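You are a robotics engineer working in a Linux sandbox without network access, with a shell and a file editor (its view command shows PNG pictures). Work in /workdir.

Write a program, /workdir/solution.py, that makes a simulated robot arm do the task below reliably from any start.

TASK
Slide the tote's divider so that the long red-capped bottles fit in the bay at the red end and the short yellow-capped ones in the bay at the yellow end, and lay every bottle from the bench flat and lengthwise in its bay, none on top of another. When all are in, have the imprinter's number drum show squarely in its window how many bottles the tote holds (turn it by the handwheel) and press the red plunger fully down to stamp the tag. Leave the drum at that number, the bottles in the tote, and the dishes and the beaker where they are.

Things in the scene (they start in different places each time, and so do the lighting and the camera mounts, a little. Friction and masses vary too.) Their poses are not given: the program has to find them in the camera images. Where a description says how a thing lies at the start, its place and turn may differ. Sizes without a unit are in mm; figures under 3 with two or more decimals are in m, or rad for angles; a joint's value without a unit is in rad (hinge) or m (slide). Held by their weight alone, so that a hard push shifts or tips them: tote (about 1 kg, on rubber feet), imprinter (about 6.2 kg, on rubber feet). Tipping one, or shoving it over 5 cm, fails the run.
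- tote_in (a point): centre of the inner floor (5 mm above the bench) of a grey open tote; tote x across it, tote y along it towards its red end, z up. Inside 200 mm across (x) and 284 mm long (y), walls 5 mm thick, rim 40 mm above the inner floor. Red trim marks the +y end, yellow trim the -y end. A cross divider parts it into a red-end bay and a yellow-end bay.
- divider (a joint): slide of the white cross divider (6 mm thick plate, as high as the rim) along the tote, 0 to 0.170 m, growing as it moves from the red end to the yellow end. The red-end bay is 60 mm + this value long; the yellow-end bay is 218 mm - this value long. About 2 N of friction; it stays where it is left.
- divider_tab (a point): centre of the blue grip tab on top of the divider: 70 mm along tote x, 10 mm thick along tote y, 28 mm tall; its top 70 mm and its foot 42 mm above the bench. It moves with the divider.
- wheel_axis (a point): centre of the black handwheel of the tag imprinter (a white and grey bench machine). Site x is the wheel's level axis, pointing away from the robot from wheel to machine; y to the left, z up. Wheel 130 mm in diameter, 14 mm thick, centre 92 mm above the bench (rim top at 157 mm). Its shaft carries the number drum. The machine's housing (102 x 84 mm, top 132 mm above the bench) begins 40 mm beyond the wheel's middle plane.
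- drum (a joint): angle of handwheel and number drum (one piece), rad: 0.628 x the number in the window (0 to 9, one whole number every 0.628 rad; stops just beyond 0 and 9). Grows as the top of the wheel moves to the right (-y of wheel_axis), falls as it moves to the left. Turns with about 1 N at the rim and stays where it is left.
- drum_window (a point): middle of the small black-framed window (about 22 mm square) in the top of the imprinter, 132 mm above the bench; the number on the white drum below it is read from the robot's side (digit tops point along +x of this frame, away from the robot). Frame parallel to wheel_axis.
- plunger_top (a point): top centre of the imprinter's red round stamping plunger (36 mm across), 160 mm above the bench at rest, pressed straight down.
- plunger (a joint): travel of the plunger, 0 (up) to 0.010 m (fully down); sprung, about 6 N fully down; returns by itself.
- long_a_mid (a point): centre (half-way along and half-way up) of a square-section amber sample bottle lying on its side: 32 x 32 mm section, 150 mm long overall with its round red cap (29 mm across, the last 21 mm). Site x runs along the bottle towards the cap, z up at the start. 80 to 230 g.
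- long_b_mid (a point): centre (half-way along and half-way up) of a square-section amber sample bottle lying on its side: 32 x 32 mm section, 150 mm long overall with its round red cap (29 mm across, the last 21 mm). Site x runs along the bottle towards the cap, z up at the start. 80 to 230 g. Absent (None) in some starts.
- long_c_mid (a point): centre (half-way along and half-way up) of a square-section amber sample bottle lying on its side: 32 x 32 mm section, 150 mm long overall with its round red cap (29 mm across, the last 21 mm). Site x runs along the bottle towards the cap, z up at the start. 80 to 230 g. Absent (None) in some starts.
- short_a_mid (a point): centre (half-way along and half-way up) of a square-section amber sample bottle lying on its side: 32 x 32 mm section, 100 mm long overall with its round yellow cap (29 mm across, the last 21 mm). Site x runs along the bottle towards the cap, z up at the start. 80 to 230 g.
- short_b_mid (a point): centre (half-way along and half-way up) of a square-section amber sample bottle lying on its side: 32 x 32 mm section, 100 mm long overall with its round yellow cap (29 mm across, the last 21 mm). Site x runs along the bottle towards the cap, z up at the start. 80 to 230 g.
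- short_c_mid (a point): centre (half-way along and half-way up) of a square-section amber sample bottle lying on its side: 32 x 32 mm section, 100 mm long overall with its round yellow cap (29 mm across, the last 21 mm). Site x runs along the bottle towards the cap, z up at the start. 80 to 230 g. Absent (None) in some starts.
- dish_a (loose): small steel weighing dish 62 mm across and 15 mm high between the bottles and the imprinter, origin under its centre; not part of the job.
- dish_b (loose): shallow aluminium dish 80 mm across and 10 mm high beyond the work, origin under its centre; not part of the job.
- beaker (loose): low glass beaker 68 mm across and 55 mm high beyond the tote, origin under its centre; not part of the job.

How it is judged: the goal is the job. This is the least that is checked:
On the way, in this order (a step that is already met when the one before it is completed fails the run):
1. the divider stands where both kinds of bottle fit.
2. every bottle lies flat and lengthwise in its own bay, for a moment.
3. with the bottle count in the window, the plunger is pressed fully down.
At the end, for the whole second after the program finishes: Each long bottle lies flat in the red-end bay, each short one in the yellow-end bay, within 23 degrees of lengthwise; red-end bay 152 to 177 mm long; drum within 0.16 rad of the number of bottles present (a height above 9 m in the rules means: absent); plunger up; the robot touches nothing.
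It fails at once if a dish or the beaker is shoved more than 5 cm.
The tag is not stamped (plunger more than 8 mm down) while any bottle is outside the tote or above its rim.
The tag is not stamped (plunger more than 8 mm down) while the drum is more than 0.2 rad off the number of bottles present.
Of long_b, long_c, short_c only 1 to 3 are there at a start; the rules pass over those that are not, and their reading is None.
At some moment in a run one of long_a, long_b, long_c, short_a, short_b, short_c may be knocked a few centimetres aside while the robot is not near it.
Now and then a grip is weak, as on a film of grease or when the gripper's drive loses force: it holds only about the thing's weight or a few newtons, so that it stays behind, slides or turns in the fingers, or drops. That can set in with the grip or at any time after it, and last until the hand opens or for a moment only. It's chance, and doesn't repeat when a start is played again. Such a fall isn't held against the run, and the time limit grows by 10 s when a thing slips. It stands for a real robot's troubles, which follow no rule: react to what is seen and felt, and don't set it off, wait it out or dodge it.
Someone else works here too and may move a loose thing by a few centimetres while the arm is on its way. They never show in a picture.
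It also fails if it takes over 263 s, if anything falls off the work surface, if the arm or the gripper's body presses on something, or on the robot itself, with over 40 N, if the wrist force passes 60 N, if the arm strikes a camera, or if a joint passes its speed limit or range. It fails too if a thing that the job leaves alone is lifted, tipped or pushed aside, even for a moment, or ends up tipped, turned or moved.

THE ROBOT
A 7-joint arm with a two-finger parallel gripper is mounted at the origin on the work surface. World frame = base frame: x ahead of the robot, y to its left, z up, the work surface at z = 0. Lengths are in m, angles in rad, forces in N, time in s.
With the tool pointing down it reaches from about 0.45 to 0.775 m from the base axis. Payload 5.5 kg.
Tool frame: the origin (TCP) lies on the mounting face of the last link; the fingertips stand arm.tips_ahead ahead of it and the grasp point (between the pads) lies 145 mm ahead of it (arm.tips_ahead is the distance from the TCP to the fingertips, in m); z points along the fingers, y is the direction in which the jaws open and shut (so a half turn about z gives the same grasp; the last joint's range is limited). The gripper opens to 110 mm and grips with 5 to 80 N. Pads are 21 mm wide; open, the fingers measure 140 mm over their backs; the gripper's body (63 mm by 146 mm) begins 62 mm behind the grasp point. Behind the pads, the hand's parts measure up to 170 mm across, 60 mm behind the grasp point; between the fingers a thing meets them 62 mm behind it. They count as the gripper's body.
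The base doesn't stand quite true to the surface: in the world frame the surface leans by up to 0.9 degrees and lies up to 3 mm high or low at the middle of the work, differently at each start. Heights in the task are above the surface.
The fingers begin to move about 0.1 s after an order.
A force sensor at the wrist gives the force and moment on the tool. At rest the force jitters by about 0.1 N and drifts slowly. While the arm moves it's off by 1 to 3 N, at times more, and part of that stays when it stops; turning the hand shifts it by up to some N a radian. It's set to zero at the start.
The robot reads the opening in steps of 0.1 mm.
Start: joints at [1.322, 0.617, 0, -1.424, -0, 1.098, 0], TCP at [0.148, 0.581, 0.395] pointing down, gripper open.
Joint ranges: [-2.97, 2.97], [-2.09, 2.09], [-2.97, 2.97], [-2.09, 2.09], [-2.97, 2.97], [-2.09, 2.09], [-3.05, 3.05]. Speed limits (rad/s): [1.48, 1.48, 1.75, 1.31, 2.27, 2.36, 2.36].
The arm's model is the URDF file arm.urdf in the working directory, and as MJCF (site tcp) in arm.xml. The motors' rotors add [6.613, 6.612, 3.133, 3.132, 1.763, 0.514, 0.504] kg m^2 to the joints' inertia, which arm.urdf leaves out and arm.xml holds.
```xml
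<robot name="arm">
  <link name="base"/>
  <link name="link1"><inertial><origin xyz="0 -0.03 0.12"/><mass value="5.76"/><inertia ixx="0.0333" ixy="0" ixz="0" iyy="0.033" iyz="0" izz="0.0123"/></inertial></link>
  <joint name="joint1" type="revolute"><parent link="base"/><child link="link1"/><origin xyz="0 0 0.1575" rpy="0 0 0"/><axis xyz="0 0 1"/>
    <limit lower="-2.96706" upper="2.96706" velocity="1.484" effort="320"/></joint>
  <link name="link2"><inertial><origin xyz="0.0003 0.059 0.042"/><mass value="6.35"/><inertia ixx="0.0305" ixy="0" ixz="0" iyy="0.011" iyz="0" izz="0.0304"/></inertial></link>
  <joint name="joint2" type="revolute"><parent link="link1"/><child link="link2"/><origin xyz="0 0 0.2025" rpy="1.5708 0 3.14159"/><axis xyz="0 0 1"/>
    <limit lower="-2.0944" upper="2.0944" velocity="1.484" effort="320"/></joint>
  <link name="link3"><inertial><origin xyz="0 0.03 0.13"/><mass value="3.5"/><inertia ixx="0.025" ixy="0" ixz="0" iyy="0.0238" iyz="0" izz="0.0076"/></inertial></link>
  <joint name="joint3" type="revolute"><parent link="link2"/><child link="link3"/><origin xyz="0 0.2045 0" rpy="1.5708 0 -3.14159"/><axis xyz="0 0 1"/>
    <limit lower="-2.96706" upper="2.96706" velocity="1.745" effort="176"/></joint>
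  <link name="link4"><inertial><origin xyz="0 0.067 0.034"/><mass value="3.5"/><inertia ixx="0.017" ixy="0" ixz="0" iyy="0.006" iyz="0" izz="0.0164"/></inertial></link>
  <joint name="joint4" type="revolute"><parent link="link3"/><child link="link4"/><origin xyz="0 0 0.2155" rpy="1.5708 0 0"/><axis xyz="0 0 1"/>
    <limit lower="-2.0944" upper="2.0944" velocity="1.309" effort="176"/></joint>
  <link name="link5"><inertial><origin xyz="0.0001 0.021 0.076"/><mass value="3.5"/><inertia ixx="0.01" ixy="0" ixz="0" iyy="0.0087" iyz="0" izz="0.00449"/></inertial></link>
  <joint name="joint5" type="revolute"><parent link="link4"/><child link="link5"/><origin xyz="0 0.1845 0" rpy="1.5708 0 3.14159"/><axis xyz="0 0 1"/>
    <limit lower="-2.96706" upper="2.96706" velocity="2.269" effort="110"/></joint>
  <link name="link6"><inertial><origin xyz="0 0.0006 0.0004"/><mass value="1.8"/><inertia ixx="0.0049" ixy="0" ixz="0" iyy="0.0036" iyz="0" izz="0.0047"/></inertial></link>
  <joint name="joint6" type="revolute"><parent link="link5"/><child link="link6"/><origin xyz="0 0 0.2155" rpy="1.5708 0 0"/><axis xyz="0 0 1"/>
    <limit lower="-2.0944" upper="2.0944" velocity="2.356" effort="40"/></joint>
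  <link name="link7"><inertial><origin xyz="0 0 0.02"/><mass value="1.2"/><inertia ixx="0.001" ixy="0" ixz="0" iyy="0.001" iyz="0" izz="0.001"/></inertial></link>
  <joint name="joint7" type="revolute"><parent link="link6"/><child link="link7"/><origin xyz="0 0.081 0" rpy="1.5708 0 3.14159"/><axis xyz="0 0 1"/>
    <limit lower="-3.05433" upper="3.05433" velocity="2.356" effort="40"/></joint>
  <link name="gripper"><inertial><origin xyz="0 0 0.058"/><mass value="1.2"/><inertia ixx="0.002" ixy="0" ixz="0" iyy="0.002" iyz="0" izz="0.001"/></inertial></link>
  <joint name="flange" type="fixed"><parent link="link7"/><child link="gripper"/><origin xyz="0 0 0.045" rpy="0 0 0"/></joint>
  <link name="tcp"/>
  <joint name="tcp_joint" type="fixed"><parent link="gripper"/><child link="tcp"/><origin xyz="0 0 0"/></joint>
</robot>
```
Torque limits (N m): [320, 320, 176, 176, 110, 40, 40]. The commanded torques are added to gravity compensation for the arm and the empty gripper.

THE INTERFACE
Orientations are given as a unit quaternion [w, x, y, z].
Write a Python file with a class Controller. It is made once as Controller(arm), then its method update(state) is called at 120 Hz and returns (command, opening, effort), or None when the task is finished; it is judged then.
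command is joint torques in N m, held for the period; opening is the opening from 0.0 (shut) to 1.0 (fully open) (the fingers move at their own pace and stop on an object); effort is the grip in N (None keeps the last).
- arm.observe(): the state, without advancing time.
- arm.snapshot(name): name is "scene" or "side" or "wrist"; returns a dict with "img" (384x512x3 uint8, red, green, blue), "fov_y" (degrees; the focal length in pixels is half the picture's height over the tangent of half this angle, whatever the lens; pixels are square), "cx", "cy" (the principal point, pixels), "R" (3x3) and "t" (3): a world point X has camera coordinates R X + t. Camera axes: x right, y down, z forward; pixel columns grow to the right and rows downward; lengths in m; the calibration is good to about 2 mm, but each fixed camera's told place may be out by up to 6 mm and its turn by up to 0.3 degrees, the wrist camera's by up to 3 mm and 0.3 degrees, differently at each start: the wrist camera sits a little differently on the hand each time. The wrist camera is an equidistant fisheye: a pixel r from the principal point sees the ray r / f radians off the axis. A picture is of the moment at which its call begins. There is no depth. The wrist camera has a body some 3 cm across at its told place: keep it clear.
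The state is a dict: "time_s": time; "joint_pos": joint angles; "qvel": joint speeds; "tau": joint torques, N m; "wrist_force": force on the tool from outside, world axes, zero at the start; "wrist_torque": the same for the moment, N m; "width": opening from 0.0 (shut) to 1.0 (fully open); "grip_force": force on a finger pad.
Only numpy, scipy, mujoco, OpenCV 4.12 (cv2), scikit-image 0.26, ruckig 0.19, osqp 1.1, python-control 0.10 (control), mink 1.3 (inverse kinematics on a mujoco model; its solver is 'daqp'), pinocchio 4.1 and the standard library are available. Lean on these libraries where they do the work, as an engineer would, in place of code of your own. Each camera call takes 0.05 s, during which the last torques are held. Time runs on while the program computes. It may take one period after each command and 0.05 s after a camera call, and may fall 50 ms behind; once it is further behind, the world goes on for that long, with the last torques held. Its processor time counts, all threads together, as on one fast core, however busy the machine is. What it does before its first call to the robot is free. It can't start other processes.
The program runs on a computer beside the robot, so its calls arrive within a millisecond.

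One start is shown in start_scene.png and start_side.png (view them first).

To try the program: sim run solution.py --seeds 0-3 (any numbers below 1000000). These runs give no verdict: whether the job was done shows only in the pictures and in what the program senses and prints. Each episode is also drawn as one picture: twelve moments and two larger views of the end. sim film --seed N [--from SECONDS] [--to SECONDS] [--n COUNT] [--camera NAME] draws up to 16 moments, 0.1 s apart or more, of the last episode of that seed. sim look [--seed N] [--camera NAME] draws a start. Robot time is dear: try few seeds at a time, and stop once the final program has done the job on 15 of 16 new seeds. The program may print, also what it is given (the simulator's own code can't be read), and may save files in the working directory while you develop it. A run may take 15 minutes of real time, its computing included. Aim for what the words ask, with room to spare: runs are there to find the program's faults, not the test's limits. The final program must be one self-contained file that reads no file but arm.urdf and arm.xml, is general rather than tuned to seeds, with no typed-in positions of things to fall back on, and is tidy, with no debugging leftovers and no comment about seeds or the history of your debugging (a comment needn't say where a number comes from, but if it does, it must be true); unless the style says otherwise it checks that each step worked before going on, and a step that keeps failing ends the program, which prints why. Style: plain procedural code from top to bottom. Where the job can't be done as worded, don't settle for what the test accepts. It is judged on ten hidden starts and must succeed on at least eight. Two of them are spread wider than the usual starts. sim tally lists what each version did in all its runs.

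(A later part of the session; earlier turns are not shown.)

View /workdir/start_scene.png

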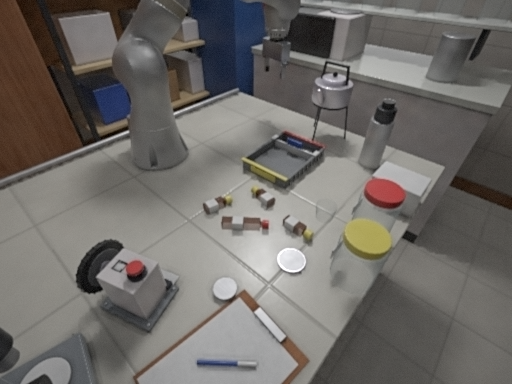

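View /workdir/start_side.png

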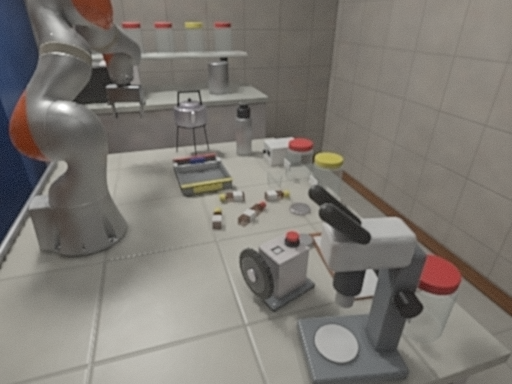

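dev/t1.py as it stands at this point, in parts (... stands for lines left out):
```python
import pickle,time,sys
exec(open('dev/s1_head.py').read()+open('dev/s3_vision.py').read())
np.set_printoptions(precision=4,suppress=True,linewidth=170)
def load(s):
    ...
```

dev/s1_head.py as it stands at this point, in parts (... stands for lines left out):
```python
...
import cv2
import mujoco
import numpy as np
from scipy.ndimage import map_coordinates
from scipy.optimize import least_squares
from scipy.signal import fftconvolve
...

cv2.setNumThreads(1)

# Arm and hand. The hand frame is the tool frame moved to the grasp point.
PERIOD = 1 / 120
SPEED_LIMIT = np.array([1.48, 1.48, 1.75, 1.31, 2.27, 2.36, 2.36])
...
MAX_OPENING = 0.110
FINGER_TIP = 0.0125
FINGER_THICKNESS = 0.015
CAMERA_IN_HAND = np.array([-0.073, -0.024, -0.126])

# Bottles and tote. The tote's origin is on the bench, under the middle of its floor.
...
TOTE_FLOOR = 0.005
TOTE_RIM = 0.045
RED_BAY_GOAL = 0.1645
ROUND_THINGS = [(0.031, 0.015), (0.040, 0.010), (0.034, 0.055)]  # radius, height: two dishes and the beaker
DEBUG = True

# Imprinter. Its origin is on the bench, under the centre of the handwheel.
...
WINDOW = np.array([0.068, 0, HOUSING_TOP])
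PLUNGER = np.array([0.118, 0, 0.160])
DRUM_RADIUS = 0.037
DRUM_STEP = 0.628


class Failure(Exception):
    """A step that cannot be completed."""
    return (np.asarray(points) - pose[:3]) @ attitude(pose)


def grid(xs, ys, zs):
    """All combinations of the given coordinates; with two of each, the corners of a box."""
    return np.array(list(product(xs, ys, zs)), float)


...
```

```bash
cd /workdir; python - <<'E'
s=open('dev/s1_head.py').read()
s=s.replace("""# Arm and hand. The hand frame is the tool frame moved to the grasp point.""","""# Arm and hand. The hand frame is at the grasp point, with x towards the camera's side, y along the
# jaws' travel and z up the wrist, so a hand that points down has no pitch or roll.""")
s=s.replace("CAMERA_IN_HAND = np.array([-0.073, -0.024, -0.126])","TOOL_TO_HAND = np.diag([-1.0, 1.0, -1.0])\nWRIST_TURN_LIMIT = 2.85\nSURVEY_HEIGHT = 0.28\nCARRY_HEIGHT = 0.105")
s=s.replace("from scipy.ndimage","from scipy.interpolate import CubicSpline\nfrom scipy.ndimage")
s=s.replace('''def grid(xs''','''def pose_of(x=0.0, y=0.0, z=0.0, yaw=0.0, pitch=0.0, roll=0.0):
    return np.array([x, y, z, yaw, pitch, roll], float)


def pose_from(point, axes):
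    return np.concatenate([point, Rotation.from_matrix(axes).as_euler("ZYX")], axis=-1)


def compose(base, relative):
    """The pose (or poses) that `relative`, given in the frame of `base`, has outside it."""
    axes = attitude(base)
    return pose_from(base[..., :3] + (axes @ relative[..., :3, None])[..., 0], axes @ attitude(relative))


def invert(pose):
    axes = attitude(pose).T
    return pose_from(-axes @ pose[:3], axes)


def raised(pose, height):
    """The same pose, lifted to this height if it is lower."""
    return np.r_[pose[:2], max(pose[2], height), pose[3:]]


def grid(xs''')
s=s.replace('''def grid(xs, ys, zs):
    """All combinations of the given coordinates; with two of each, the corners of a box."""
    return np.array(list(product(xs, ys, zs)), float)''','''def grid(*coordinates):
    """All combinations of the given coordinates; with two each of x, y and z, the corners of a box."""
    return np.array(list(product(*coordinates)), float)''')
open('dev/s1_head.py','w').write(s)

s=open('dev/s3_vision.py').read()
s=s.replace('''        solids=[(colour, cap), ("amber", grid((label[1], shoulder), side, side)),
                ("amber", grid((-end, label[0]), side, side))],''','''        solids=[(colour, cap), ("amber", grid((-end, shoulder), side, side)), ("label", grid(label, side, side[1:]))],
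        label=label,''')
s=s.replace('''"amber": red - blue - 0.3 * grey, "dark": -0.6 * grey}''','''"amber": red - blue - 0.3 * grey, "label": blue - red + 0.3 * grey, "dark": -0.6 * grey}''')
s=s.replace('''        found.append(np.c_[to_local(pose, points), normals,''','''        points = to_local(pose, points)
        if colour in ("amber", "label"):
            good &= (points[:, 0] < model.label[0] + 1e-4) | (points[:, 0] > model.label[1] - 1e-4)
        found.append(np.c_[points, normals,''')
s=s.replace("def make_view(shot, hand_point, hand_axes, opening, calibration)","def make_view(shot, hand, opening, calibration)")
s=s.replace("(-0.11, -0.074))","(0.075, 0.11))").replace("(-0.075, FINGER_TIP))","(-FINGER_TIP, 0.076))").replace("corners @ hand_axes.T + hand_point","to_bench(hand, corners)")
s=s.replace('''def locate(views, model, name, yaws):
    """Pose of a thing that stands on the bench and is there only once."""
    poses = guesses(views, model, 0, 0.008, yaws)
''','''def locate(views, model, name, poses):
    """The best of the possible poses of a thing that stands on the bench, refined."""
''')
s=s.replace("def guesses(views, model, height, cell, yaws):","def guesses(views, model, height):")
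s=s.replace("    colour, anchor = model.anchor\n","    colour, anchor = model.anchor\n    cell, yaws = 0.008, np.arange(0, 2 * np.pi, 0.1)\n")
s=s.replace("guesses([view], model, 0.018, 0.008, np.arange(0, 2 * np.pi, 0.13))","guesses([view], model, 0.018)")
s=s.replace('''        anchor=("blue", np.array([0, 0, 0.065])),
''','')
s=s.replace('''def find_round_things(views, around):
    """(centre, radius, height) of the dishes and the beaker near a point, found by their round rims."""''','''def find_round_things(views, around, known):
    """The dishes and the beaker near a point, as obstacles. They are found by their round rims."""''')
s=s.replace("for radius, height in ROUND_THINGS:","for radius, height, least_score in ROUND_THINGS:")
s=s.replace('''        best = np.unravel_index(np.argmax(score), score.shape)
        if DEBUG: print('   round', radius, plane[best], score[best].round(2))
        if score[best] > 0.4:
            things.append((plane[best], radius, height))
''','''        centre = plane[np.unravel_index(np.argmax(score), score.shape)]
        free = distances(np.array([[*centre, 0.005]]), known).min()
        if score.max() > least_score and free > radius - 0.012:
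            things.append(obstacle(pose_of(*centre), (0, 0), (0, 0), (0, height), radius + 0.002))
''')
s+='''def digit_strip(along, angles):
    """Ink of the drum's seven-segment digits, at distances along its axis and angles round it."""
    half_width, half_height = DIGIT_HALF_SIZE
    segments = {"a": (1, 1, -1, 1), "g": (0, 0, -1, 1), "d": (-1, -1, -1, 1), "f": (0, 1, 1, 1),
                "e": (-1, 0, 1, 1), "b": (0, 1, -1, -1), "c": (-1, 0, -1, -1)}
    ink = np.zeros((len(along), len(angles)))
    for number, lit in enumerate("abcdef bc abdeg abcdg bcfg acdfg acdefg abc abcdefg abcdfg".split()):
        left = (angles - number * DRUM_STEP) * DRUM_RADIUS
        for low, high, first, last in (segments[name] for name in lit):
            dx = along - np.clip(along, low * half_height, high * half_height)
            dy = left - np.clip(left, first * half_width, last * half_width)
            ink = np.maximum(ink, np.exp(-(dx[:, None] ** 2 + dy ** 2) / 0.0011 ** 2))
    return ink.astype(np.float32)


def read_drum(view, imprinter):
    """The drum's angle, and by how much this reading fits better than that of any other number."""
    step, half = 0.0125, 19
    along = np.arange(-0.009, 0.0091, 0.0005)
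    angles = np.arange(-half, half + 1) * step
    surface = np.zeros((len(along), len(angles), 3)) + (WINDOW[0], 0, AXLE_HEIGHT)
    surface += np.stack(np.broadcast_arrays(along[:, None], DRUM_RADIUS * np.sin(angles),
                                            DRUM_RADIUS * np.cos(angles)), axis=-1)
    pixels = project(view, to_bench(imprinter, surface)).astype(np.float32)
    patch = cv2.remap(-view.contrast["dark"], pixels, None, cv2.INTER_LINEAR)
    ink = 1 - patch / cv2.morphologyEx(patch, cv2.MORPH_CLOSE, np.ones((9, 9), np.uint8))
    strip_angles = np.arange(-0.2 - half * step, 9 * DRUM_STEP + 0.2 + half * step, step)
    scores = cv2.matchTemplate(digit_strip(along, strip_angles), ink, cv2.TM_CCOEFF_NORMED)[0]
    readings = strip_angles[half:-half]
    angle = readings[np.argmax(scores)]
    if DEBUG: print('   drum', round(angle / DRUM_STEP, 2), scores.max().round(2), scores[np.abs(readings - angle) > 0.2].max().round(2))
    return angle, scores.max() - scores[np.abs(readings - angle) > 0.2].max()


'''
open('dev/s3_vision.py','w').write(s)
s=open('dev/s1_head.py').read()
s=s.replace("ROUND_THINGS = [(0.031, 0.015), (0.040, 0.010), (0.034, 0.055)]  # radius, height: two dishes and the beaker\n","TAB_GOAL = TOTE_HALF_LENGTH - RED_BAY_GOAL - 0.003\nSLOTS = (-0.058, 0, 0.058)\n\n# The two dishes and the beaker: radius, height, and the rim score above which one counts as seen.\nROUND_THINGS = [(0.031, 0.015, 0.5), (0.040, 0.010, 0.5), (0.034, 0.055, 0.4)]\n")
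s=s.replace("DRUM_STEP = 0.628\n","DRUM_STEP = 0.628\nDIGIT_HALF_SIZE = (0.0045, 0.0075)\n")
open('dev/s1_head.py','w').write(s)
E
cat > dev/s2_motion.py <<'E'
# ---------------------------------------------------------------- moving the arm

def make_robot(arm):
    model = mujoco.MjModel.from_xml_path("arm.xml")
    model.opt.gravity[:] = 0  # the robot compensates for gravity itself
    state = arm.observe()
    return SimpleNamespace(arm=arm, model=model, data=mujoco.MjData(model), state=state,
                           q=np.array(state["joint_pos"]), bias=np.zeros(7), force=np.zeros(3),
                           opening=MAX_OPENING, effort=20.0, calibration=np.zeros(9))


def jaw_gap(robot):
    return robot.state["width"] * MAX_OPENING


def kinematics(robot, q):
    """Grasp point and hand axes in the base frame."""
    robot.data.qpos[:] = q
    mujoco.mj_kinematics(robot.model, robot.data)
    axes = robot.data.site_xmat[0].reshape(3, 3)
    return robot.data.site_xpos[0] + TCP_TO_GRASP * axes[:, 2], axes @ TOOL_TO_HAND


def hand_pose(robot):
    point, axes = kinematics(robot, robot.q)
    lean, lift = bench_in_base(robot.calibration)
    return pose_from((point - lift) @ lean, lean.T @ axes)


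def wrist_turn(pose):
    """The hand's yaw away from the radial direction, which is about the angle of the last joint."""
    return wrap(pose[..., 3] - np.arctan2(pose[..., 1], pose[..., 0]))


def wrist_distance(pose):
    return np.linalg.norm(pose[..., :3] + WRIST_TO_GRASP * attitude(pose)[..., 2] - SHOULDER, axis=-1)


def within_reach(pose):
    distance = wrist_distance(pose)
    return (distance > WRIST_REACH[0]) & (distance < WRIST_REACH[1]) & (np.abs(wrist_turn(pose)) < WRIST_TURN_LIMIT)


def joints_for(robot, pose, q):
    """Inverse kinematics near q, with joint 3 left alone. Out of reach, the hand tilts to get there."""
    lean, lift = bench_in_base(robot.calibration)
    point, axes = lean @ pose[:3] + lift, lean @ attitude(pose)
    tangent = np.array([-point[1], point[0], 0]) / np.hypot(*point[:2])
    for _ in range(4):
        distance = np.linalg.norm(point + WRIST_TO_GRASP * axes[:, 2] - SHOULDER)
        shortfall = np.clip(distance, WRIST_REACH[0] - 0.005, WRIST_REACH[1] + 0.005) - distance
        if shortfall:
            axes = turn(tangent * shortfall / WRIST_TO_GRASP) @ axes
    q, free, jacobian = q.copy(), [0, 1, 3, 4, 5, 6], np.zeros((6, 7))
    for _ in range(40):
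        now, now_axes = kinematics(robot, q)
        error = np.r_[point - now, Rotation.from_matrix(axes @ now_axes.T).as_rotvec()]
        if np.abs(error).max() < 1e-5:
            break
        mujoco.mj_comPos(robot.model, robot.data)
        mujoco.mj_jac(robot.model, robot.data, jacobian[:3], jacobian[3:], now, robot.model.nbody - 1)
        step = np.linalg.solve(jacobian[:, free], error)
        q[free] += step * min(1, 0.3 / np.abs(step).max())
    if np.abs(error).max() > 1e-3 or np.any(np.abs(q) > robot.model.jnt_range[:, 1] - 0.015):
        raise Failure(f"the hand cannot reach the pose {np.round(pose, 3)}")
    return q


def servo(robot, q, speed=np.zeros(7), acceleration=np.zeros(7)):
    """One period of computed-torque control with an integral term for friction and payload."""
    state, data = robot.state, robot.data
    robot.q = q
    data.qpos[:], data.qvel[:] = state["joint_pos"], speed
    mujoco.mj_forward(robot.model, data)
    inertia = np.zeros((7, 7))
    mujoco.mj_fullM(robot.model, data, inertia)
    error = q - state["joint_pos"]
    robot.bias += inertia @ error * 3000 * PERIOD
    yield inertia @ (acceleration + 900 * error + 55 * (speed - state["qvel"])) + data.qfrc_bias + robot.bias
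    robot.force += 0.5 * (robot.state["wrist_force"] - robot.force)


def hold(robot, seconds):
    for _ in range(round(seconds / PERIOD)):
        yield from servo(robot, robot.q)


def follow(robot, poses, speed, max_force=None, abort=None):
    """Move smoothly through the hand poses at a peak speed (m/s).

    Stops and returns False if the wrist force changes by more than max_force or abort() is true.
    """
    knots = [joints_for(robot, poses[0], robot.q)]
    for pose in poses[1:]:
        knots.append(joints_for(robot, pose, knots[-1]))
    yield from hold(robot, PERIOD)
    knots[0] = robot.q
    progress = np.linspace(0, 1, len(knots))
    spline = CubicSpline(progress, knots)
    length = np.linalg.norm(np.diff(np.array(poses)[:, :3], axis=0), axis=1).sum()
    rates = np.abs(spline(progress, 1)).max(axis=0)
    duration = max(0.25, 1.875 * length / speed, 1.875 * np.max(rates / SPEED_LIMIT) / 0.7,
                   np.sqrt(5.8 * length / 2.0), np.sqrt(5.8 * np.max(rates / SPEED_LIMIT) / 2.5))
    resting_force = robot.force.copy()
    for u in np.linspace(0, 1, round(duration / PERIOD) + 1)[1:]:
        s = u ** 3 * (10 - 15 * u + 6 * u ** 2)
        ds = 30 * (u * (1 - u)) ** 2 / duration
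        dds = 60 * u * (1 - u) * (1 - 2 * u) / duration ** 2
        yield from servo(robot, spline(s), spline(s, 1) * ds, spline(s, 1) * dds + spline(s, 2) * ds ** 2)
        if max_force and np.linalg.norm(robot.force - resting_force) > max_force or abort and abort():
            yield from brake(robot, spline(s, 1) * ds)
            return False
    return True


def brake(robot, speed):
    periods = 1 + int(np.abs(speed).max() / (8 * PERIOD))
    q = robot.q
    for left in np.linspace(1, 0, periods + 1)[1:]:
        q = q + speed * left * PERIOD
        yield from servo(robot, q, speed * left, -speed / (periods * PERIOD))
    yield from hold(robot, 0.05)


def move_straight(robot, goal, speed, max_force=None, abort=None):
    start = hand_pose(robot)
    change = np.r_[goal[:3] - start[:3], wrap(goal[3:] - start[3:])]
    return (yield from follow(robot, start + np.outer(np.linspace(0, 1, 6), change), speed, max_force, abort))


def arc(start, goal):
    """Poses from start to goal that swing round the base and keep the last joint within its range."""
    ends = [(np.hypot(*p[:2]), np.arctan2(p[1], p[0]), p[2], wrist_turn(p), p[4], p[5]) for p in (start, goal)]
    radius, azimuth, z, twist, pitch, roll = np.linspace(*ends, 14).T
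    return np.c_[radius * np.cos(azimuth), radius * np.sin(azimuth), z, azimuth + twist, pitch, roll]


def travel(robot, goal, obstacles, load=np.zeros((0, 3)), abort=None):
    """Go to a pose by the lowest route that keeps the hand, and the points of its load, clear."""
    start = hand_pose(robot)
    points = np.vstack([hand_points(jaw_gap(robot)), hand_points(robot.opening), load])
    for height in (0, 0.15, 0.19, 0.23, SURVEY_HEIGHT):
        route = arc(raised(start, height), raised(goal, height))
        gaps = distances(place_points(route, points), obstacles).min(axis=(0, 2)) if obstacles else np.ones(1)
        if gaps.min() > min(0.015, 0.9 * gaps[0], 0.9 * gaps[-1]) and gaps.min() > 0.003:
            break
    if height > start[2] + 0.001:
        yield from move_straight(robot, raised(start, height), 0.4)
    arrived = yield from follow(robot, route, 0.7, 20, abort)
    if arrived and height > goal[2] + 0.001:
        arrived = yield from move_straight(robot, goal, 0.3, 12, abort)
    return arrived


def set_jaws(robot, opening, effort=None):
    """Order the fingers and wait until they have stopped. Returns the gap between them."""
    robot.opening, robot.effort = opening, effort or robot.effort
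    yield from hold(robot, 0.2)
    for _ in range(40):
        before = jaw_gap(robot)
        yield from hold(robot, 0.06)
        if abs(jaw_gap(robot) - before) < 0.00025:
            break
    return jaw_gap(robot)


def look(robot):
    """A view from the wrist camera. The arm is left on a steady torque, so there is time to study it."""
    yield from hold(robot, 0.1)
    yield robot.bias.copy()
    view = make_view(robot.arm.snapshot("wrist"), hand_pose(robot), jaw_gap(robot), robot.calibration)
    return view


E
cat > dev/s4_plan.py <<'E'
# ---------------------------------------------------------------- clearances

def obstacle(pose, xs, ys, zs, rounding=0.0):
    """A box with these extents in the frame of a pose, grown sideways by a rounding radius."""
    low, high = np.sort([xs, ys, zs]).T
    return SimpleNamespace(centre=to_bench(pose, (low + high) / 2), axes=attitude(pose),
                           half=(high - low) / 2, rounding=rounding)


def distances(points, obstacles):
    """Signed distance of every point from each obstacle; the obstacles make the first axis."""
    result = []
    for box in obstacles:
        x, y, z = np.moveaxis(np.abs((points - box.centre) @ box.axes) - box.half, -1, 0)
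        sideways = np.sqrt(np.maximum(x, 0) ** 2 + np.maximum(y, 0) ** 2) + np.minimum(np.maximum(x, y), 0)
        result.append(np.maximum(sideways - box.rounding, z))
    return np.array(result)


def place_points(poses, points):
    return points @ attitude(poses).transpose(0, 2, 1) + poses[:, None, :3]


def hand_points(opening):
    """Points on the fingers, the hand's body and the camera, in the hand frame."""
    finger = opening / 2 + np.array([0, 0.5, 1]) * FINGER_THICKNESS
    return np.vstack([grid((-0.0105, 0, 0.0105), np.r_[finger, -finger], (-FINGER_TIP, 0.015)),
                      grid((-0.032, 0.032), np.linspace(-0.085, 0.085, 7), [0.060]),
                      grid([0], (-0.085, 0.085), [0.060]),
                      grid((-0.032, 0.032), (-0.075, 0.075), [0.12]),
                      grid((0.055, 0.092), (-0.043, -0.005), [0.107])])


def bottle_points(colour):
    end, side = BOTTLE_LENGTH[colour] / 2, BOTTLE_WIDTH / 2
    return grid(np.linspace(-end, end, 7), (-side, side), [-side])


def bottle_obstacle(bottle):
    end, side = BOTTLE_LENGTH[bottle.colour] / 2, (-BOTTLE_WIDTH / 2, BOTTLE_WIDTH / 2)
    return obstacle(bottle.pose, (-end, end), side, side)


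def fixtures(scene):
    """The tote, its divider and the imprinter as obstacles."""
    tote, machine, tab = scene.tote, scene.imprinter, scene.tab
    boxes = [obstacle(tote, (-0.1, 0.1), (tab - 0.003, tab + 0.003), (0, TOTE_RIM)),
             obstacle(tote, (-0.035, 0.035), (tab - 0.005, tab + 0.005), (0.042, 0.070)),
             obstacle(machine, (-0.012, 0.04), (-0.066, 0.066), (0, 0.128)),
             obstacle(machine, (-0.012, 0.012), (-0.052, 0.052), (0, 0.158)),
             obstacle(machine, (0.04, 0.142), (-0.043, 0.043), (0, HOUSING_TOP)),
             obstacle(machine, (0.025, 0.158), (-0.06, 0.06), (0, 0.016)),
             obstacle(machine, (0.08, 0.145), (0, 0.082), (0, 0.035)),
             obstacle(machine, (PLUNGER[0], PLUNGER[0]), (0, 0), (0, PLUNGER[2]), 0.022)]
    for side in (-1, 1):
        boxes.append(obstacle(tote, (side * TOTE_HALF_WIDTH, side * 0.109), (-0.15, 0.15), (0, TOTE_RIM)))
        boxes.append(obstacle(tote, (-0.108, 0.108), (side * 0.140, side * 0.153), (0, 0.048)))
    return boxes


def obstacles_in(scene, but=None):
    return fixtures(scene) + [bottle_obstacle(b) for b in scene.bottles if b is not but]


def gaps_to(points, obstacles):
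    """Least distance of each set of points from each obstacle near them: (obstacles, sets)."""
    middle = points.mean(axis=(0, 1))
    extent = np.linalg.norm(points - middle, axis=-1).max()
    near = [box for box, gap in zip(obstacles, distances(middle, obstacles)) if gap < extent + 0.01]
    return distances(points, near).min(axis=-1) if near else np.ones((1, len(points)))


def crowding(gaps, wanted):
    """Cost of having less than the wanted gaps."""
    return np.sum((np.maximum(wanted - gaps, 0) / 0.004) ** 2, axis=0)


# ---------------------------------------------------------------- choosing grasps and places

def bay_limits(scene, colour):
    """Extent of a colour's bay along the tote."""
    return (scene.tab + 0.003, TOTE_HALF_LENGTH) if colour == "red" else (-TOTE_HALF_LENGTH, scene.tab - 0.003)


def is_stowed(scene, bottle):
    """Whether a bottle lies flat and lengthwise on the floor of its own bay."""
    x, y, z, yaw, pitch, _ = compose(invert(scene.tote), bottle.pose)
    low, high = bay_limits(scene, bottle.colour)
    return (abs(x) < TOTE_HALF_WIDTH and abs(y - (low + high) / 2) < 0.015 and abs(pitch) < 0.1
            and abs(z - TOTE_FLOOR - BOTTLE_WIDTH / 2) < 0.006 and abs(wrap(yaw - np.pi / 2, np.pi)) < 0.26)


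def plan_grasp(scene, bottle, others=()):
    """The grasp across the bottle that has room, and is closest to upright, deep and central."""
    obstacles = obstacles_in(scene, bottle) + list(others)
    end = BOTTLE_LENGTH[bottle.colour] / 2
    frame = bottle.pose * (1, 1, 1, 1, 1, 0)
    relative = grid(np.arange(-end + 0.012, end - 0.035, 0.013), [0], (0.002, 0.013), (0, np.pi),
                    (-0.24, -0.12, 0, 0.12, 0.24), (-0.2, -0.1, 0, 0.1, 0.2))
    poses = compose(frame, relative)
    usable = within_reach(poses)
    if not usable.any():
        return None
    relative, poses = relative[usable], poses[usable]
    camera = place_points(poses, np.array([[0.09, -0.024, 0.126]]))[:, 0]
    cost = (100 * np.abs(relative[:, 0] - BALANCE_POINT) + 200 * relative[:, 2] + 6 * np.abs(relative[:, 4])
            + 12 * np.abs(relative[:, 5]) + 3 * np.abs(poses[:, 4]) + 0.25 * np.abs(wrist_turn(poses))
            + 100 * np.maximum(np.hypot(camera[:, 0], camera[:, 1]) - 0.78, 0))
    best = None
    for opening, narrowness in ((0.052, 0), (0.044, 1), (0.039, 3)):
        hopeful = np.flatnonzero(cost + narrowness < (best.cost if best else np.inf))
        if not len(hopeful):
            break
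        points = place_points(poses[hopeful], hand_points(opening))
        gaps = gaps_to(points, obstacles)
        floor = TOTE_FLOOR if np.all(np.abs(to_local(scene.tote, bottle.pose[:3])[:2]) < (0.1, 0.142)) else 0
        above_floor = points[..., 2].min(axis=1) - floor
        total = cost[hopeful] + narrowness + crowding(gaps, 0.009) + 4 * crowding(above_floor[None], 0.005)
        i = np.argmin(total)
        if best is None or total[i] < best.cost:
            best = SimpleNamespace(pose=poses[hopeful[i]], opening=opening, cost=total[i], gap=gaps[:, i].min())
    return best


def plan_place(scene, bottle, held):
    """Hand pose that lays the bottle, which has the pose `held` in the hand, in a free part of its bay."""
    low, high = bay_limits(scene, bottle.colour)
    across = np.unique(np.r_[SLOTS, np.arange(-0.064, 0.065, 0.004)])
    relative = grid(across, [(low + high) / 2], [TOTE_FLOOR + BOTTLE_WIDTH / 2], (-np.pi / 2, np.pi / 2), [0],
                    (-0.28, -0.21, -0.14, -0.07, 0, 0.07, 0.14, 0.21, 0.28))
    relative[:, 2] += np.abs(relative[:, 5]) * BOTTLE_WIDTH / 2
    poses = compose(compose(scene.tote, relative), invert(held))
    usable = within_reach(poses)
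    if not usable.any():
        raise Failure(f"the {bottle.colour} bay is out of reach")
    relative, poses = relative[usable], poses[usable]
    gaps = gaps_to(place_points(poses, hand_points(RELEASE_OPENING)), obstacles_in(scene, bottle))
    neighbours = [bottle_obstacle(b) for b in scene.bottles if b is not bottle and not is_stowed(scene, b) or
                  b is not bottle and b.colour == bottle.colour]
    if neighbours:
        gaps = np.vstack([gaps, gaps_to(place_points(poses, to_bench(held, bottle_points(bottle.colour))), neighbours)])
    off_slot = np.abs(relative[:, :1] - SLOTS).min(axis=1)
    camera_to_red_end = np.sin(poses[:, 3] - scene.tote[3]) > 0
    cost = (4 * crowding(gaps, 0.004) + 150 * off_slot + 10 * np.abs(relative[:, 5]) + 0.3 * camera_to_red_end
            - 2 * np.abs(relative[:, 0]))
    i = np.argmin(cost)
    return SimpleNamespace(pose=poses[i], gap=gaps[:, i].min())


E
cat > dev/s5_job.py <<'E'
# ---------------------------------------------------------------- looking round

def survey_pose(azimuth, radius=0.55, twist=0.0):
    return pose_of(radius * np.cos(azimuth), radius * np.sin(azimuth), SURVEY_HEIGHT, azimuth + twist)


def facing(base, relative):
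    """A hand pose relative to a thing, or the same turned by half if the last joint needs that."""
    pose = compose(base, relative)
    return pose if abs(wrist_turn(pose)) < WRIST_TURN_LIMIT - 0.2 else compose(pose, pose_of(yaw=np.pi))


def over_tote(scene, twist=0.0, height=0.21):
    outwards = 0 if abs(wrist_turn(scene.tote)) < np.pi / 2 else np.pi
    return compose(facing(scene.tote, pose_of(z=height, yaw=outwards + twist)), pose_of(x=-0.025, y=0.015))


def over_window(scene):
    return compose(facing(scene.imprinter, pose_of(WINDOW[0], 0, 0.195, np.pi / 2)), pose_of(x=-0.035, y=0.024))


def look_from(robot, poses, obstacles):
    robot.opening = MAX_OPENING
    views = []
    for pose in poses:
        if not (yield from travel(robot, pose, obstacles)):
            raise Failure("the hand ran into something on its way to a viewpoint")
        views.append((yield from look(robot)))
    return views


def find_tab(views, tote):
    """Position of the divider along the tote."""
    poses = compose(tote, grid([0], np.arange(-0.096, 0.085, 0.002), [0], [0], [0], [0]))
    return locate(views, TAB, "divider's tab", poses)


def update_tote(scene, views):
    """Find the tote and its divider again; a bump may have shifted them."""
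    poses = compose(scene.tote, grid(*[np.arange(-0.02, 0.021, 0.005)] * 2, [0], np.arange(-0.1, 0.11, 0.05), [0], [0]))
    scene.tote = locate(views, TOTE, "tote", poses)
    scene.tab = to_local(scene.tote, find_tab(views, scene.tote)[:3])[1]


def explore(robot):
    """Find the tote and the imprinter, and calibrate the camera and the bench plane on them."""
    views = yield from look_from(robot, [survey_pose(azimuth) for azimuth in (0.55, 0.15, -0.25, -0.6)], [])
    scene = SimpleNamespace(bottles=[], census={colour: 0 for colour in BOTTLES}, views=[])
    scene.tote = locate(views[:3], TOTE, "tote", guesses(views[:3], TOTE, 0))
    scene.imprinter = locate(views[2:], IMPRINTER, "imprinter", guesses(views[2:], IMPRINTER, 0))
    scene.tab = 0
    near_imprinter = compose(facing(scene.imprinter, pose_of(0.09, 0.06, 0.27, np.pi / 2)), pose_of(y=0.024))
    poses = [over_window(scene), near_imprinter, over_tote(scene, 1.4, 0.2), over_tote(scene, -1.4, 0.2),
             over_tote(scene, 0, 0.16)]
    views += yield from look_from(robot, poses, fixtures(scene))
    things = [(TOTE, scene.tote), (TAB, find_tab(views, scene.tote)), (IMPRINTER, scene.imprinter)]
    robot.calibration, (scene.tote, tab, scene.imprinter) = calibrate(views, things)
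    scene.tab = to_local(scene.tote, tab[:3])[1]
    if DEBUG: print('cal', robot.calibration, scene.tote, scene.tab, scene.imprinter)
    return scene


def survey(robot, scene, thorough):
    """Find all the bottles. Looks again, and more widely, while any that was seen before is missing."""
    for attempt in range(4):
        twist = (0, 0, 0.7, -0.7)[attempt]
        poses = [over_tote(scene, twist), survey_pose(-0.03, 0.57, twist)]
        if thorough or attempt:
            poses += [survey_pose(-0.45, 0.53, twist), survey_pose(0.3, 0.5, twist)]
        scene.views = yield from look_from(robot, poses, obstacles_in(scene))
        update_tote(scene, scene.views)
        scene.bottles = find_bottles(scene.views)
        seen = {colour: sum(b.colour == colour for b in scene.bottles) for colour in BOTTLES}
        scene.census = {colour: max(seen[colour], scene.census[colour]) for colour in BOTTLES}
        if DEBUG:
            print('t=%.1f survey' % robot.state['time_s'], seen, 'tote', scene.tote[[0, 1, 3]], round(scene.tab, 4))
            for b in scene.bottles:
                if not is_stowed(scene, b): print('     ', b.colour, b.pose, round(b.score, 2))
                else: print('      in', b.colour, compose(invert(scene.tote), b.pose), round(b.score, 2))
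        if seen == scene.census:
            return
    raise Failure(f"a bottle is lost: {seen} are in sight, {scene.census} were seen before")


# ---------------------------------------------------------------- the divider

def set_divider(robot, scene):
    for _ in range(4):
        if abs(scene.tab - TAB_GOAL) < 0.003:
            return
        outwards = 0 if abs(wrist_turn(scene.tote)) < np.pi / 2 else np.pi
        grip, goal = (compose(scene.tote, pose_of(0, y, 0.063, outwards)) for y in (scene.tab, TAB_GOAL))
        robot.opening = 0.04
        yield from travel(robot, raised(grip, 0.1), obstacles_in(scene))
        yield from set_jaws(robot, 0.04)
        if (yield from move_straight(robot, grip, 0.08, 8)):
            gap = yield from set_jaws(robot, 0, 25)
            if DEBUG: print('tab', gap, robot.force)
            if gap > 0.005:
                yield from move_straight(robot, goal, 0.1, 12)
            yield from set_jaws(robot, 0.04)
        yield from move_straight(robot, raised(hand_pose(robot), 0.11), 0.3)
        update_tote(scene, (yield from look_from(robot, [over_tote(scene)], obstacles_in(scene))))
    raise Failure("the divider does not stay where both kinds of bottle fit")


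# ---------------------------------------------------------------- the bottles

def pick(robot, scene, bottle, grasp):
    """Look closely at the bottle, grip it and lift it. Returns its pose in the hand, or None."""
    for _ in range(2):
        hover = compose(grasp.pose, pose_of(z=0.105))
        view, = yield from look_from(robot, [hover], obstacles_in(scene))
        if has_moved(view, scene, bottle):
            print("A bottle is no longer where it was seen.")
            return None
        bottle.pose, _ = fit([view, view] + scene.views, BOTTLES[bottle.colour], bottle.pose, ANY_WAY)
        known = obstacles_in(scene)
        others = find_round_things([view], bottle.pose, known) + find_round_things(scene.views, bottle.pose, known)
        previous, grasp = grasp, plan_grasp(scene, bottle, others)
        if grasp is None or grasp.gap < 0:
            yield from drag_clear(robot, scene, bottle, others)
            return None
        if abs(wrap(grasp.pose[3] - previous.pose[3])) < 0.5:
            break
    if DEBUG: print('t=%.1f pick' % robot.state['time_s'], bottle.colour, bottle.pose, 'rel', compose(invert(bottle.pose * (1, 1, 1, 1, 1, 0)), grasp.pose), grasp.opening, round(grasp.gap, 4), round(grasp.cost, 1), [o.centre for o in others])
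    robot.opening = grasp.opening
    yield from travel(robot, compose(grasp.pose, pose_of(z=0.06)), obstacles_in(scene))
    yield from set_jaws(robot, grasp.opening)
    arrived = yield from move_straight(robot, grasp.pose, 0.09, 6)
    gripped = False
    if arrived or hand_pose(robot)[2] < grasp.pose[2] + 0.004:
        gripped = abs((yield from set_jaws(robot, 0, 45)) - BOTTLE_WIDTH) < 0.004
    if DEBUG: print('   grip', arrived, gripped, jaw_gap(robot), robot.state['grip_force'], robot.force)
    held = compose(invert(hand_pose(robot)), bottle.pose) * (1, 0, 1, 1, 1, 0)
    held[3] = np.pi * round(held[3] / np.pi)
    if not gripped:
        print("The fingers did not get round the bottle.")
        yield from set_jaws(robot, grasp.opening)
    yield from move_straight(robot, raised(hand_pose(robot), max(CARRY_HEIGHT, grasp.pose[2] + 0.05)), 0.25)
    return held if gripped else None


def has_moved(view, scene, target):
    """Whether the target, or a bottle near it that is in full view, is gone from its place."""
    for bottle in scene.bottles:
        near = np.linalg.norm(bottle.pose[:3] - target.pose[:3]) < 0.15
        if bottle is target or near and lookup(view.clear, project(view, axis_points(bottle))).all():
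            if match([view], BOTTLES[bottle.colour], bottle.pose[None])[0] < 0.6 * bottle.score:
                return True
    return False


def pose_in_hand(robot, view, colour, held):
    """Where the gripped bottle is now: between the pads it can only slide and pivot."""
    hand, model = hand_pose(robot), BOTTLES[colour]
    pose, agreeing = fit([view], model, compose(hand, held), ANY_WAY, (6, 3))
    if DEBUG: print('   in hand', held, compose(invert(hand), pose), agreeing, match([view], model, np.array([compose(hand, held), pose])), robot.force, robot.state['wrist_torque'], robot.state['grip_force'], jaw_gap(robot))
    return held


def place(robot, scene, bottle, held):
    """Carry the gripped bottle to its bay and set it down."""
    def dropped():
        return jaw_gap(robot) < BOTTLE_WIDTH - 0.006

    spot = plan_place(scene, bottle, held)
    load = to_bench(held, bottle_points(bottle.colour))
    if not dropped():
        yield from travel(robot, raised(spot.pose, CARRY_HEIGHT), obstacles_in(scene, bottle), load, dropped)
    if not dropped():
        held = pose_in_hand(robot, (yield from look(robot)), bottle.colour, held)
        clear = yield from move_straight(robot, spot.pose + pose_of(z=0.006), 0.11, 8, dropped)
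        if clear:
            yield from move_straight(robot, spot.pose - pose_of(z=0.004), 0.025, 4, dropped)
        if DEBUG: print('t=%.1f place' % robot.state['time_s'], clear, compose(invert(scene.tote), hand_pose(robot)), 'dz', round(hand_pose(robot)[2] - spot.pose[2], 4), round(spot.gap, 4), robot.force)
    if dropped():
        print("The bottle slipped out of the fingers.")
    yield from set_jaws(robot, RELEASE_OPENING)
    yield from move_straight(robot, raised(hand_pose(robot), 0.09), 0.25)


def drag_clear(robot, scene, bottle, others):
    raise Failure("there is no room for the fingers")
    yield


def next_bottle(scene):
    """The bottle to move next with a grasp for it, or None when all are stowed."""
    choices = []
    for bottle in scene.bottles:
        if is_stowed(scene, bottle):
            continue
        grasp = plan_grasp(scene, bottle)
        if grasp is None:
            raise Failure(f"a {bottle.colour}-capped bottle lies out of reach")
        in_tote = np.all(np.abs(to_local(scene.tote, bottle.pose[:3])[:2]) < (0.12, 0.16))
        rank = (grasp.gap < 0, not in_tote, -round(bottle.pose[2] / 0.03 - 0.6), grasp.gap < 0.005,
                bottle.colour != "red", np.linalg.norm(bottle.pose[:2] - scene.tote[:2]))
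        choices.append((rank, bottle, grasp))
    return min(choices, key=lambda choice: choice[0])[1:] if choices else None


def stow_bottles(robot, scene):
    """Move bottles until a thorough survey shows them all in their bays."""
    thorough = True
    for _ in range(22):
        yield from survey(robot, scene, thorough)
        choice = next_bottle(scene)
        if choice is None and thorough:
            return
        thorough = choice is None
        if choice:
            held = yield from pick(robot, scene, *choice)
            if held is not None:
                yield from place(robot, scene, choice[0], held)
            thorough = sum(not is_stowed(scene, b) for b in scene.bottles) == 1
    raise Failure("the bottles are still not all in their bays after many tries")


# ---------------------------------------------------------------- the imprinter

def look_at_drum(robot, scene):
    views = yield from look_from(robot, [over_window(scene)], obstacles_in(scene))
    poses = compose(scene.imprinter, grid(*[np.arange(-0.008, 0.009, 0.004)] * 2, [0], [0], [0], [0]))
    scene.imprinter = locate(views, IMPRINTER, "imprinter", poses)
    return read_drum(views[0], scene.imprinter)


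def turn_wheel(robot, scene, angle):
    """Turn the handwheel in strokes: pinch the rim, swing about the axle, let go and swing back."""
    top = compose(invert(scene.imprinter), facing(scene.imprinter, pose_of(z=0.06, yaw=np.pi / 2)))

    def swing(start, end):
        return compose(compose(scene.imprinter, grid([0], [0], [AXLE_HEIGHT], [0], [0], np.linspace(start, end, 7))), top)

    strokes = int(np.ceil(abs(angle) / 0.64))
    stroke = angle / strokes
    # The hand leans towards the open middle of the bench as far as its reach allows.
    for middle in (-0.2, -0.1, 0, 0.1, 0.2):
        middle *= abs(stroke) / 0.64
        forward = swing(middle - stroke / 2, middle + stroke / 2)
        if within_reach(forward).all():
            break
    robot.opening = 0.034
    yield from travel(robot, compose(forward[0], pose_of(z=0.04)), obstacles_in(scene))
    yield from set_jaws(robot, 0.034)
    going = yield from move_straight(robot, forward[0], 0.08, 8)
    for count in range(strokes):
        if going and count:
            going = yield from follow(robot, forward[::-1], 0.2, 10)
        if going:
            gap = yield from set_jaws(robot, 0, 15)
            f0 = robot.force.copy()
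            going = gap > 0.007 and (yield from follow(robot, forward, 0.1, 15))
            if DEBUG: print('   stroke', gap, going, f0, robot.force)
            yield from set_jaws(robot, 0.034)
    yield from move_straight(robot, compose(hand_pose(robot), pose_of(z=0.045)), 0.2)


def set_drum(robot, scene, number):
    for _ in range(7):
        angle, margin = yield from look_at_drum(robot, scene)
        error = number * DRUM_STEP - angle
        if margin > 0.03 and abs(error) < 0.05:
            return
        # Between two numbers little shows in the window; half a step brings a whole digit into it.
        yield from turn_wheel(robot, scene, error if margin > 0.03 else np.copysign(DRUM_STEP / 2, error))
    raise Failure(f"the drum does not settle on {number}")


def stamp(robot, scene):
    """Press the plunger with the shut fingers until it is felt to bottom out."""
    touching = facing(scene.imprinter, pose_of(*PLUNGER + (0, 0, FINGER_TIP), np.pi / 2))
    for _ in range(3):
        robot.opening = 0
        yield from travel(robot, touching + pose_of(z=0.02), obstacles_in(scene))
        yield from set_jaws(robot, 0, 20)
        yield from move_straight(robot, touching + pose_of(z=0.004), 0.06, 8)
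        yield from hold(robot, 0.1)
        stopped = not (yield from move_straight(robot, touching - pose_of(z=0.018), 0.02, 14))
        depth = touching[2] - hand_pose(robot)[2]
        yield from hold(robot, 0.4)
        if DEBUG: print('t=%.1f stamp' % robot.state['time_s'], stopped, depth, robot.force)
        yield from move_straight(robot, touching + pose_of(z=0.025), 0.08)
        if stopped and depth > 0.007:
            return
    raise Failure("the plunger does not go fully down")


# ---------------------------------------------------------------- the job

def job(robot):
    try:
        scene = yield from explore(robot)
        yield from set_divider(robot, scene)
        yield from stow_bottles(robot, scene)
        count = len(scene.bottles)
        yield from set_drum(robot, scene, count)
        yield from stamp(robot, scene)
        print(f"Done: {count} bottles stowed and the tag stamped.")
    except Failure as reason:
        print(f"Stopped: {reason}.")
    yield from hold(robot, 0.3)


class Controller:
    def __init__(self, arm):
        self.robot = make_robot(arm)
        self.steps = job(self.robot)

    def update(self, state):
        self.robot.state = state
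        torque = next(self.steps, None)
        return None if torque is None else (torque, self.robot.opening / MAX_OPENING, self.robot.effort)
E
sed -i 's/^SLOTS = .*/&\nRELEASE_OPENING = 0.042\nBALANCE_POINT = -0.005/' dev/s1_head.py
cat > dev/s6_dev.py <<'E'


np.set_printoptions(precision=4, suppress=True, linewidth=200)
import pickle
REC = dict(views=[], log=[])
_make_view = make_view
def make_view(shot, hand, opening, calibration):
    REC['views'].append((ROBOT[0].state['time_s'], shot, hand, opening, calibration.copy()))
    return _make_view(shot, hand, opening, calibration)
ROBOT = []
_Controller = Controller
class Controller(_Controller):
    def __init__(self, arm):
        super().__init__(arm); ROBOT.append(self.robot)
        self.key = '%d' % (abs(arm.snapshot('scene')['t'][0]) * 1e6); print('key', self.key); self.saved = 0
    def save(self):
        pickle.dump(REC, open('dev/data/r_%s.pkl' % self.key, 'wb'))
    def update(self, st):
        r = self.robot
        REC['log'].append(np.r_[st['time_s'], r.q, st['joint_pos'], st['wrist_force'], st['wrist_torque'], st['width'] * .11, st['grip_force'], r.opening])
        try:
            out = super().update(st)
        except Exception:
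            self.save(); raise
        if out is None: self.save()
        return out
E
cat > dev/build.sh <<'E'
cd /workdir; cat dev/s1_head.py dev/s2_motion.py dev/s3_vision.py dev/s4_plan.py dev/s5_job.py > dev/core.py; cat dev/core.py dev/s6_dev.py > dev/run.py
E
sh dev/build.sh; sim run dev/run.py --seeds 2
```

```text
seed 2: ran (137.43 s, 3.71 s of it while the program computed)
  peaks (forces smoothed over 0.04 s; joint_speed as a share of its limit): {'wrist_N': 24.05, 'joint_speed': 0.7}; upsets: ['long_a was moved 19 mm at 39.1 s', 'short_c knocked at 51.5 s']
  printed:
    key 437867
    cal [-0.0042 -0.0015  0.0046  0.0005 -0.0004  0.0002  0.0091 -0.0054 -0.0041] [ 0.634   0.1346  0.      6.1216  0.     -0.    ] 0.05544432290140767 [ 0.3506 -0.3799 -0.      5.5942  0.      0.    ]
    tab 0.00984923076923077 [ 0.0938 -0.5918 -0.0742]
    t=23.5 survey {'red': 2, 'yellow': 3} tote [ 0.6341  0.1347 -0.1618] -0.0255
          yellow [ 0.502  -0.0732  0.0166  2.9218  0.0565  0.0784] 0.95
          yellow [ 0.4066 -0.1632  0.0163  1.0724 -0.0202  0.0573] 0.9
          red [ 0.4718  0.1182  0.0158  4.6429  0.0116 -0.0985] 0.99
          yellow [ 0.654  -0.1211  0.0164  3.9423  0.0384  0.0412] 0.94
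          red [ 0.5471 -0.2746  0.0168  1.6905 -0.0385  0.0526] 0.96
    t=25.6 pick red [ 0.4718  0.1182  0.0164  4.6391  0.0411 -0.0701] rel [-0.011   0.      0.002   3.1416  0.      0.    ] 0.052 0.0076 1.6 []
       grip True True 0.03168 44.987831711769104 [-0.155  -0.0877  1.2412]
       in hand [-0.011  -0.     -0.002   3.1416 -0.     -0.    ] [-0.0113  0.0012 -0.0014  3.1227  0.0056 -0.0943] 30 [0.275 0.275] [-0.7642  0.021  -1.8103] [-0.03    0.0112 -0.0029] 44.98683571815491 0.03168
    t=34.3 place True [-0.058   0.0487  0.0262 -1.5708 -0.      0.    ] dz 0.0032 0.006 [0.0367 0.4379 1.4791]
    t=38.1 survey {'red': 2, 'yellow': 3} tote [ 0.634   0.1347 -0.162 ] -0.0256
          yellow [ 0.5019 -0.0732  0.0161  2.9283  0.0606  0.0495] 0.93
          yellow [ 0.6542 -0.1211  0.0165  3.952   0.0534  0.054 ] 0.94
          in red [-0.0579  0.0588  0.0222  1.5973  0.0602  0.0807] 0.9
          red [ 0.5466 -0.2765  0.0151  1.6875 -0.0388  0.0957] 0.99
          yellow [ 0.3927 -0.1781  0.0008  1.1085  0.0339  0.0018] 0.82
    A bottle is no longer where it was seen.
    t=42.1 survey {'red': 2, 'yellow': 3} tote [ 0.6339  0.1347 -0.162 ] -0.0256
          yellow [ 0.5018 -0.0732  0.016   2.9298  0.0601  0.048 ] 0.92
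          yellow [ 0.6541 -0.1211  0.0165  3.9519  0.052   0.0552] 0.95
          in red [-0.0579  0.0588  0.0222  1.5969  0.0613  0.083 ] 0.9
          red [ 0.5635 -0.2853  0.0154  1.6878 -0.0414  0.0812] 0.98
          yellow [ 0.393  -0.1777  0.0012  1.1061  0.0329  0.0043] 0.82
    t=43.7 pick red [ 0.5626 -0.2832  0.0165  1.6924  0.0389 -0.0316] rel [-0.011  -0.      0.002  -3.1416  0.      0.    ] 0.052 0.0118 1.4 [array([ 0.6786, -0.2432,  0.0075]), array([ 0.6746, -0.2492,  0.005 ]), array([ 0.6506, -0.2712,  0.0275]), array([ 0.6786, -0.2492,  0.0075]), array([ 0.6746, -0.2452,  0.005 ]), array([ 0.6686, -0.2252,  0.0275])]
       grip True True 0.03168 44.98388886451721 [-0.4111 -0.0205 -0.5456]
       in hand [-0.011   0.     -0.002  -3.1416  0.     -0.    ] [-0.0115  0.0001 -0.002  -3.1408  0.0126 -0.0184] 31 [0.275 0.275] [-0.3483  0.1642 -1.3164] [-0.0296 -0.0086  0.0034] 44.98399257659912 0.03168
    t=49.7 place True [ 0.058   0.0487  0.0267 -1.5708 -0.      0.    ] dz 0.0037 0.006 [-0.0601  0.5329  1.5012]
       rejected red [0.6636 0.2604 0.018  2.4    0.     0.    ] 0.55 [0.6603 0.2601 0.0196 2.3239 0.0733 0.026 ] 0.43
    t=53.3 survey {'red': 2, 'yellow': 3} tote [ 0.6339  0.1347 -0.162 ] -0.0257
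          in red [ 0.058   0.0597  0.0209  1.5695  0.0678 -0.013 ] 0.88
          yellow [ 0.5018 -0.0732  0.0159  2.9295  0.0604  0.0505] 0.92
          yellow [ 0.6266 -0.0878  0.0165  3.7371  0.0558  0.0711] 0.96
          in red [-0.0579  0.0588  0.0223  1.5969  0.0603  0.0834] 0.9
          yellow [ 0.3925 -0.1783  0.0005  1.1048  0.0358  0.0036] 0.82
    t=54.8 pick yellow [ 0.6257 -0.0878  0.0153  3.7069  0.0586 -0.0061] rel [-0.012   0.      0.002   3.1416  0.      0.    ] 0.052 0.021 1.5 [array([0.6857, 0.0362, 0.0075]), array([ 0.7817, -0.1078,  0.0275]), array([ 0.6697, -0.2258,  0.0275])]
       grip True True 0.03168 44.97363030910492 [ 0.1445 -0.1749  0.1106]
       in hand [-0.012  -0.     -0.002   3.1416  0.     -0.    ] [-0.0124 -0.0008 -0.0002  3.1402 -0.0117 -0.0182] 21 [0.275 0.275] [-0.3077  0.1304 -1.208 ] [-0.0036  0.0148 -0.0003] 27.03159749507904 0.031781538461538465
    t=62.7 place True [-0.058  -0.0973  0.0234 -1.5708 -0.      0.    ] dz 0.0004 0.006 [-0.0668  0.1691 -1.077 ]
       rejected red [0.6636 0.2604 0.018  2.4    0.     0.    ] 0.55 [0.66   0.2588 0.0208 2.3275 0.0839 0.0663] 0.4
    t=66.2 survey {'red': 2, 'yellow': 3} tote [ 0.6339  0.1347 -0.162 ] -0.0256
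          in red [ 0.058   0.0597  0.0209  1.5696  0.0677 -0.0134] 0.88
          in yellow [-0.0576 -0.0866  0.0215  1.6131  0.0816  0.0676] 0.98
          yellow [ 0.5018 -0.0732  0.016   2.93    0.061   0.0498] 0.92
          in red [-0.0579  0.0588  0.0222  1.597   0.0613  0.0832] 0.9
          yellow [ 0.3924 -0.1783  0.0005  1.106   0.0373  0.0062] 0.82
    t=67.6 pick yellow [ 0.5011 -0.0725  0.0148  2.8916  0.0598 -0.0057] rel [-0.012  -0.      0.002  -3.1416  0.      0.    ] 0.052 0.0275 1.4 []
       grip True True 0.03168 44.98733103275299 [-0.4401 -0.0714 -1.0128]
       in hand [-0.012   0.     -0.002   3.1416  0.     -0.    ] [-0.0123 -0.0011  0.0003 -3.1355 -0.008   0.0072] 22 [0.275 0.275] [-0.7059  0.2427 -1.162 ] [-0.0294  0.0006  0.0064] 44.98745620250702 0.03168
    t=74.6 place True [ 0.058  -0.0973  0.0236 -1.5708 -0.      0.    ] dz 0.0006 0.006 [-0.7675  0.3955 -0.652 ]
       rejected red [0.6636 0.2604 0.018  2.4    0.     0.    ] 0.54 [0.6596 0.2591 0.0206 2.3458 0.0717 0.0765] 0.39
    t=78.1 survey {'red': 2, 'yellow': 3} tote [ 0.634   0.1347 -0.1618] -0.0255
          in red [ 0.058   0.0597  0.0209  1.5695  0.0678 -0.0125] 0.88
          in yellow [-0.0577 -0.0865  0.0214  1.6126  0.0796  0.0658] 0.98
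          in yellow [ 0.0579 -0.0864  0.0206  1.5627  0.0612 -0.0047] 0.99
          in red [-0.0579  0.0588  0.0222  1.5967  0.0609  0.0823] 0.9
          yellow [ 0.3919 -0.1788 -0.0001  1.1064  0.0377 -0.0021] 0.81
    A bottle is no longer where it was seen.
       rejected red [0.6636 0.2604 0.018  2.4    0.     0.    ] 0.55 [0.6594 0.2607 0.0183 2.3521 0.0511 0.0313] 0.4
    t=86.2 survey {'red': 2, 'yellow': 3} tote [ 0.634   0.1347 -0.1616] -0.0255
          in red [ 0.0582  0.0595  0.0215  1.5692  0.0714 -0.0388] 0.88
          in yellow [-0.0581 -0.0864  0.0219  1.5813  0.0666  0.0255] 0.87
          in yellow [ 0.0577 -0.0864  0.0216  1.5539  0.0732 -0.0066] 0.87
          yellow [ 0.4065 -0.1632  0.0163  1.0718 -0.02    0.0597] 0.88
          in red [-0.0581  0.0589  0.0221  1.5843  0.0506  0.0419] 0.92
    t=88.7 pick yellow [ 0.4063 -0.163   0.0154  1.0749 -0.0051  0.026 ] rel [ 0.001 -0.     0.002 -0.     0.     0.   ] 0.052 0.1189 1.4 []
       grip True True 0.03168 44.96358275413513 [0.1827 0.183  1.2575]
       in hand [-0.001 -0.    -0.002  0.     0.     0.   ] [-0.0023  0.0008 -0.0024  0.0084  0.0285 -0.021 ] 29 [0.6307 0.6247] [-0.4275  0.5567 -1.5046] [-0.0216  0.0211  0.0055] 44.96298015117645 0.03168
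    t=97.3 place True [-0.     -0.0863  0.0226 -1.5708 -0.      0.    ] dz -0.0004 0.0055 [-0.1415  0.12   -0.7844]
       rejected red [0.6636 0.2604 0.018  2.4    0.     0.    ] 0.53 [0.6592 0.2587 0.0205 2.3459 0.0799 0.0374] 0.39
    t=103.3 survey {'red': 2, 'yellow': 3} tote [ 0.634   0.1347 -0.1616] -0.0257
          in red [ 0.0582  0.0595  0.0215  1.5689  0.0719 -0.0367] 0.88
          in yellow [-0.0581 -0.0865  0.0219  1.5878  0.0681  0.033 ] 0.87
          in yellow [ 0.0001 -0.0858  0.0224 -1.5584  0.0694 -0.0158] 0.88
          in yellow [ 0.0577 -0.0864  0.0215  1.5519  0.0752  0.0015] 0.87
          in red [-0.0581  0.0589  0.022   1.5841  0.0499  0.041 ] 0.92
       drum 7.96 0.86 0.85
       stroke 0.01391076923076923 False [-3.8352  2.0456  2.6066] [-9.2473  8.5576 17.0631]
       drum 7.46 0.9 0.78
       stroke 0.01391076923076923 False [-3.4236  2.3315  3.496 ] [-16.9397  10.5873  -7.5179]
       drum 6.89 0.94 0.8
       stroke 0.01391076923076923 False [-3.2457  2.4449  3.1538] [-17.0268  10.1578  -5.5538]
       drum 8.32 0.94 0.93
       stroke 0.01391076923076923 False [-3.766   2.4944  2.7244] [-9.6295  8.096  16.0904]
       drum 5.83 0.95 0.88
       stroke 0.01391076923076923 False [-3.5452  2.4866  2.2058] [-16.3179   9.3844  -9.3258]
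       drum 5.31 0.93 0.93
       stroke 0.01391076923076923 False [-3.652   2.4592  2.9953] [-8.7317  8.2811 19.1245]
       drum 4.82 0.95 0.91
       stroke 0.01391076923076923 True [-2.4314  2.4577  2.7262] [-4.3518  4.7233 -0.0122]
    Stopped: the drum does not settle on 5.
seed 2 drawn, picture: /workdir/pics/film_16_2.png
1 run
```

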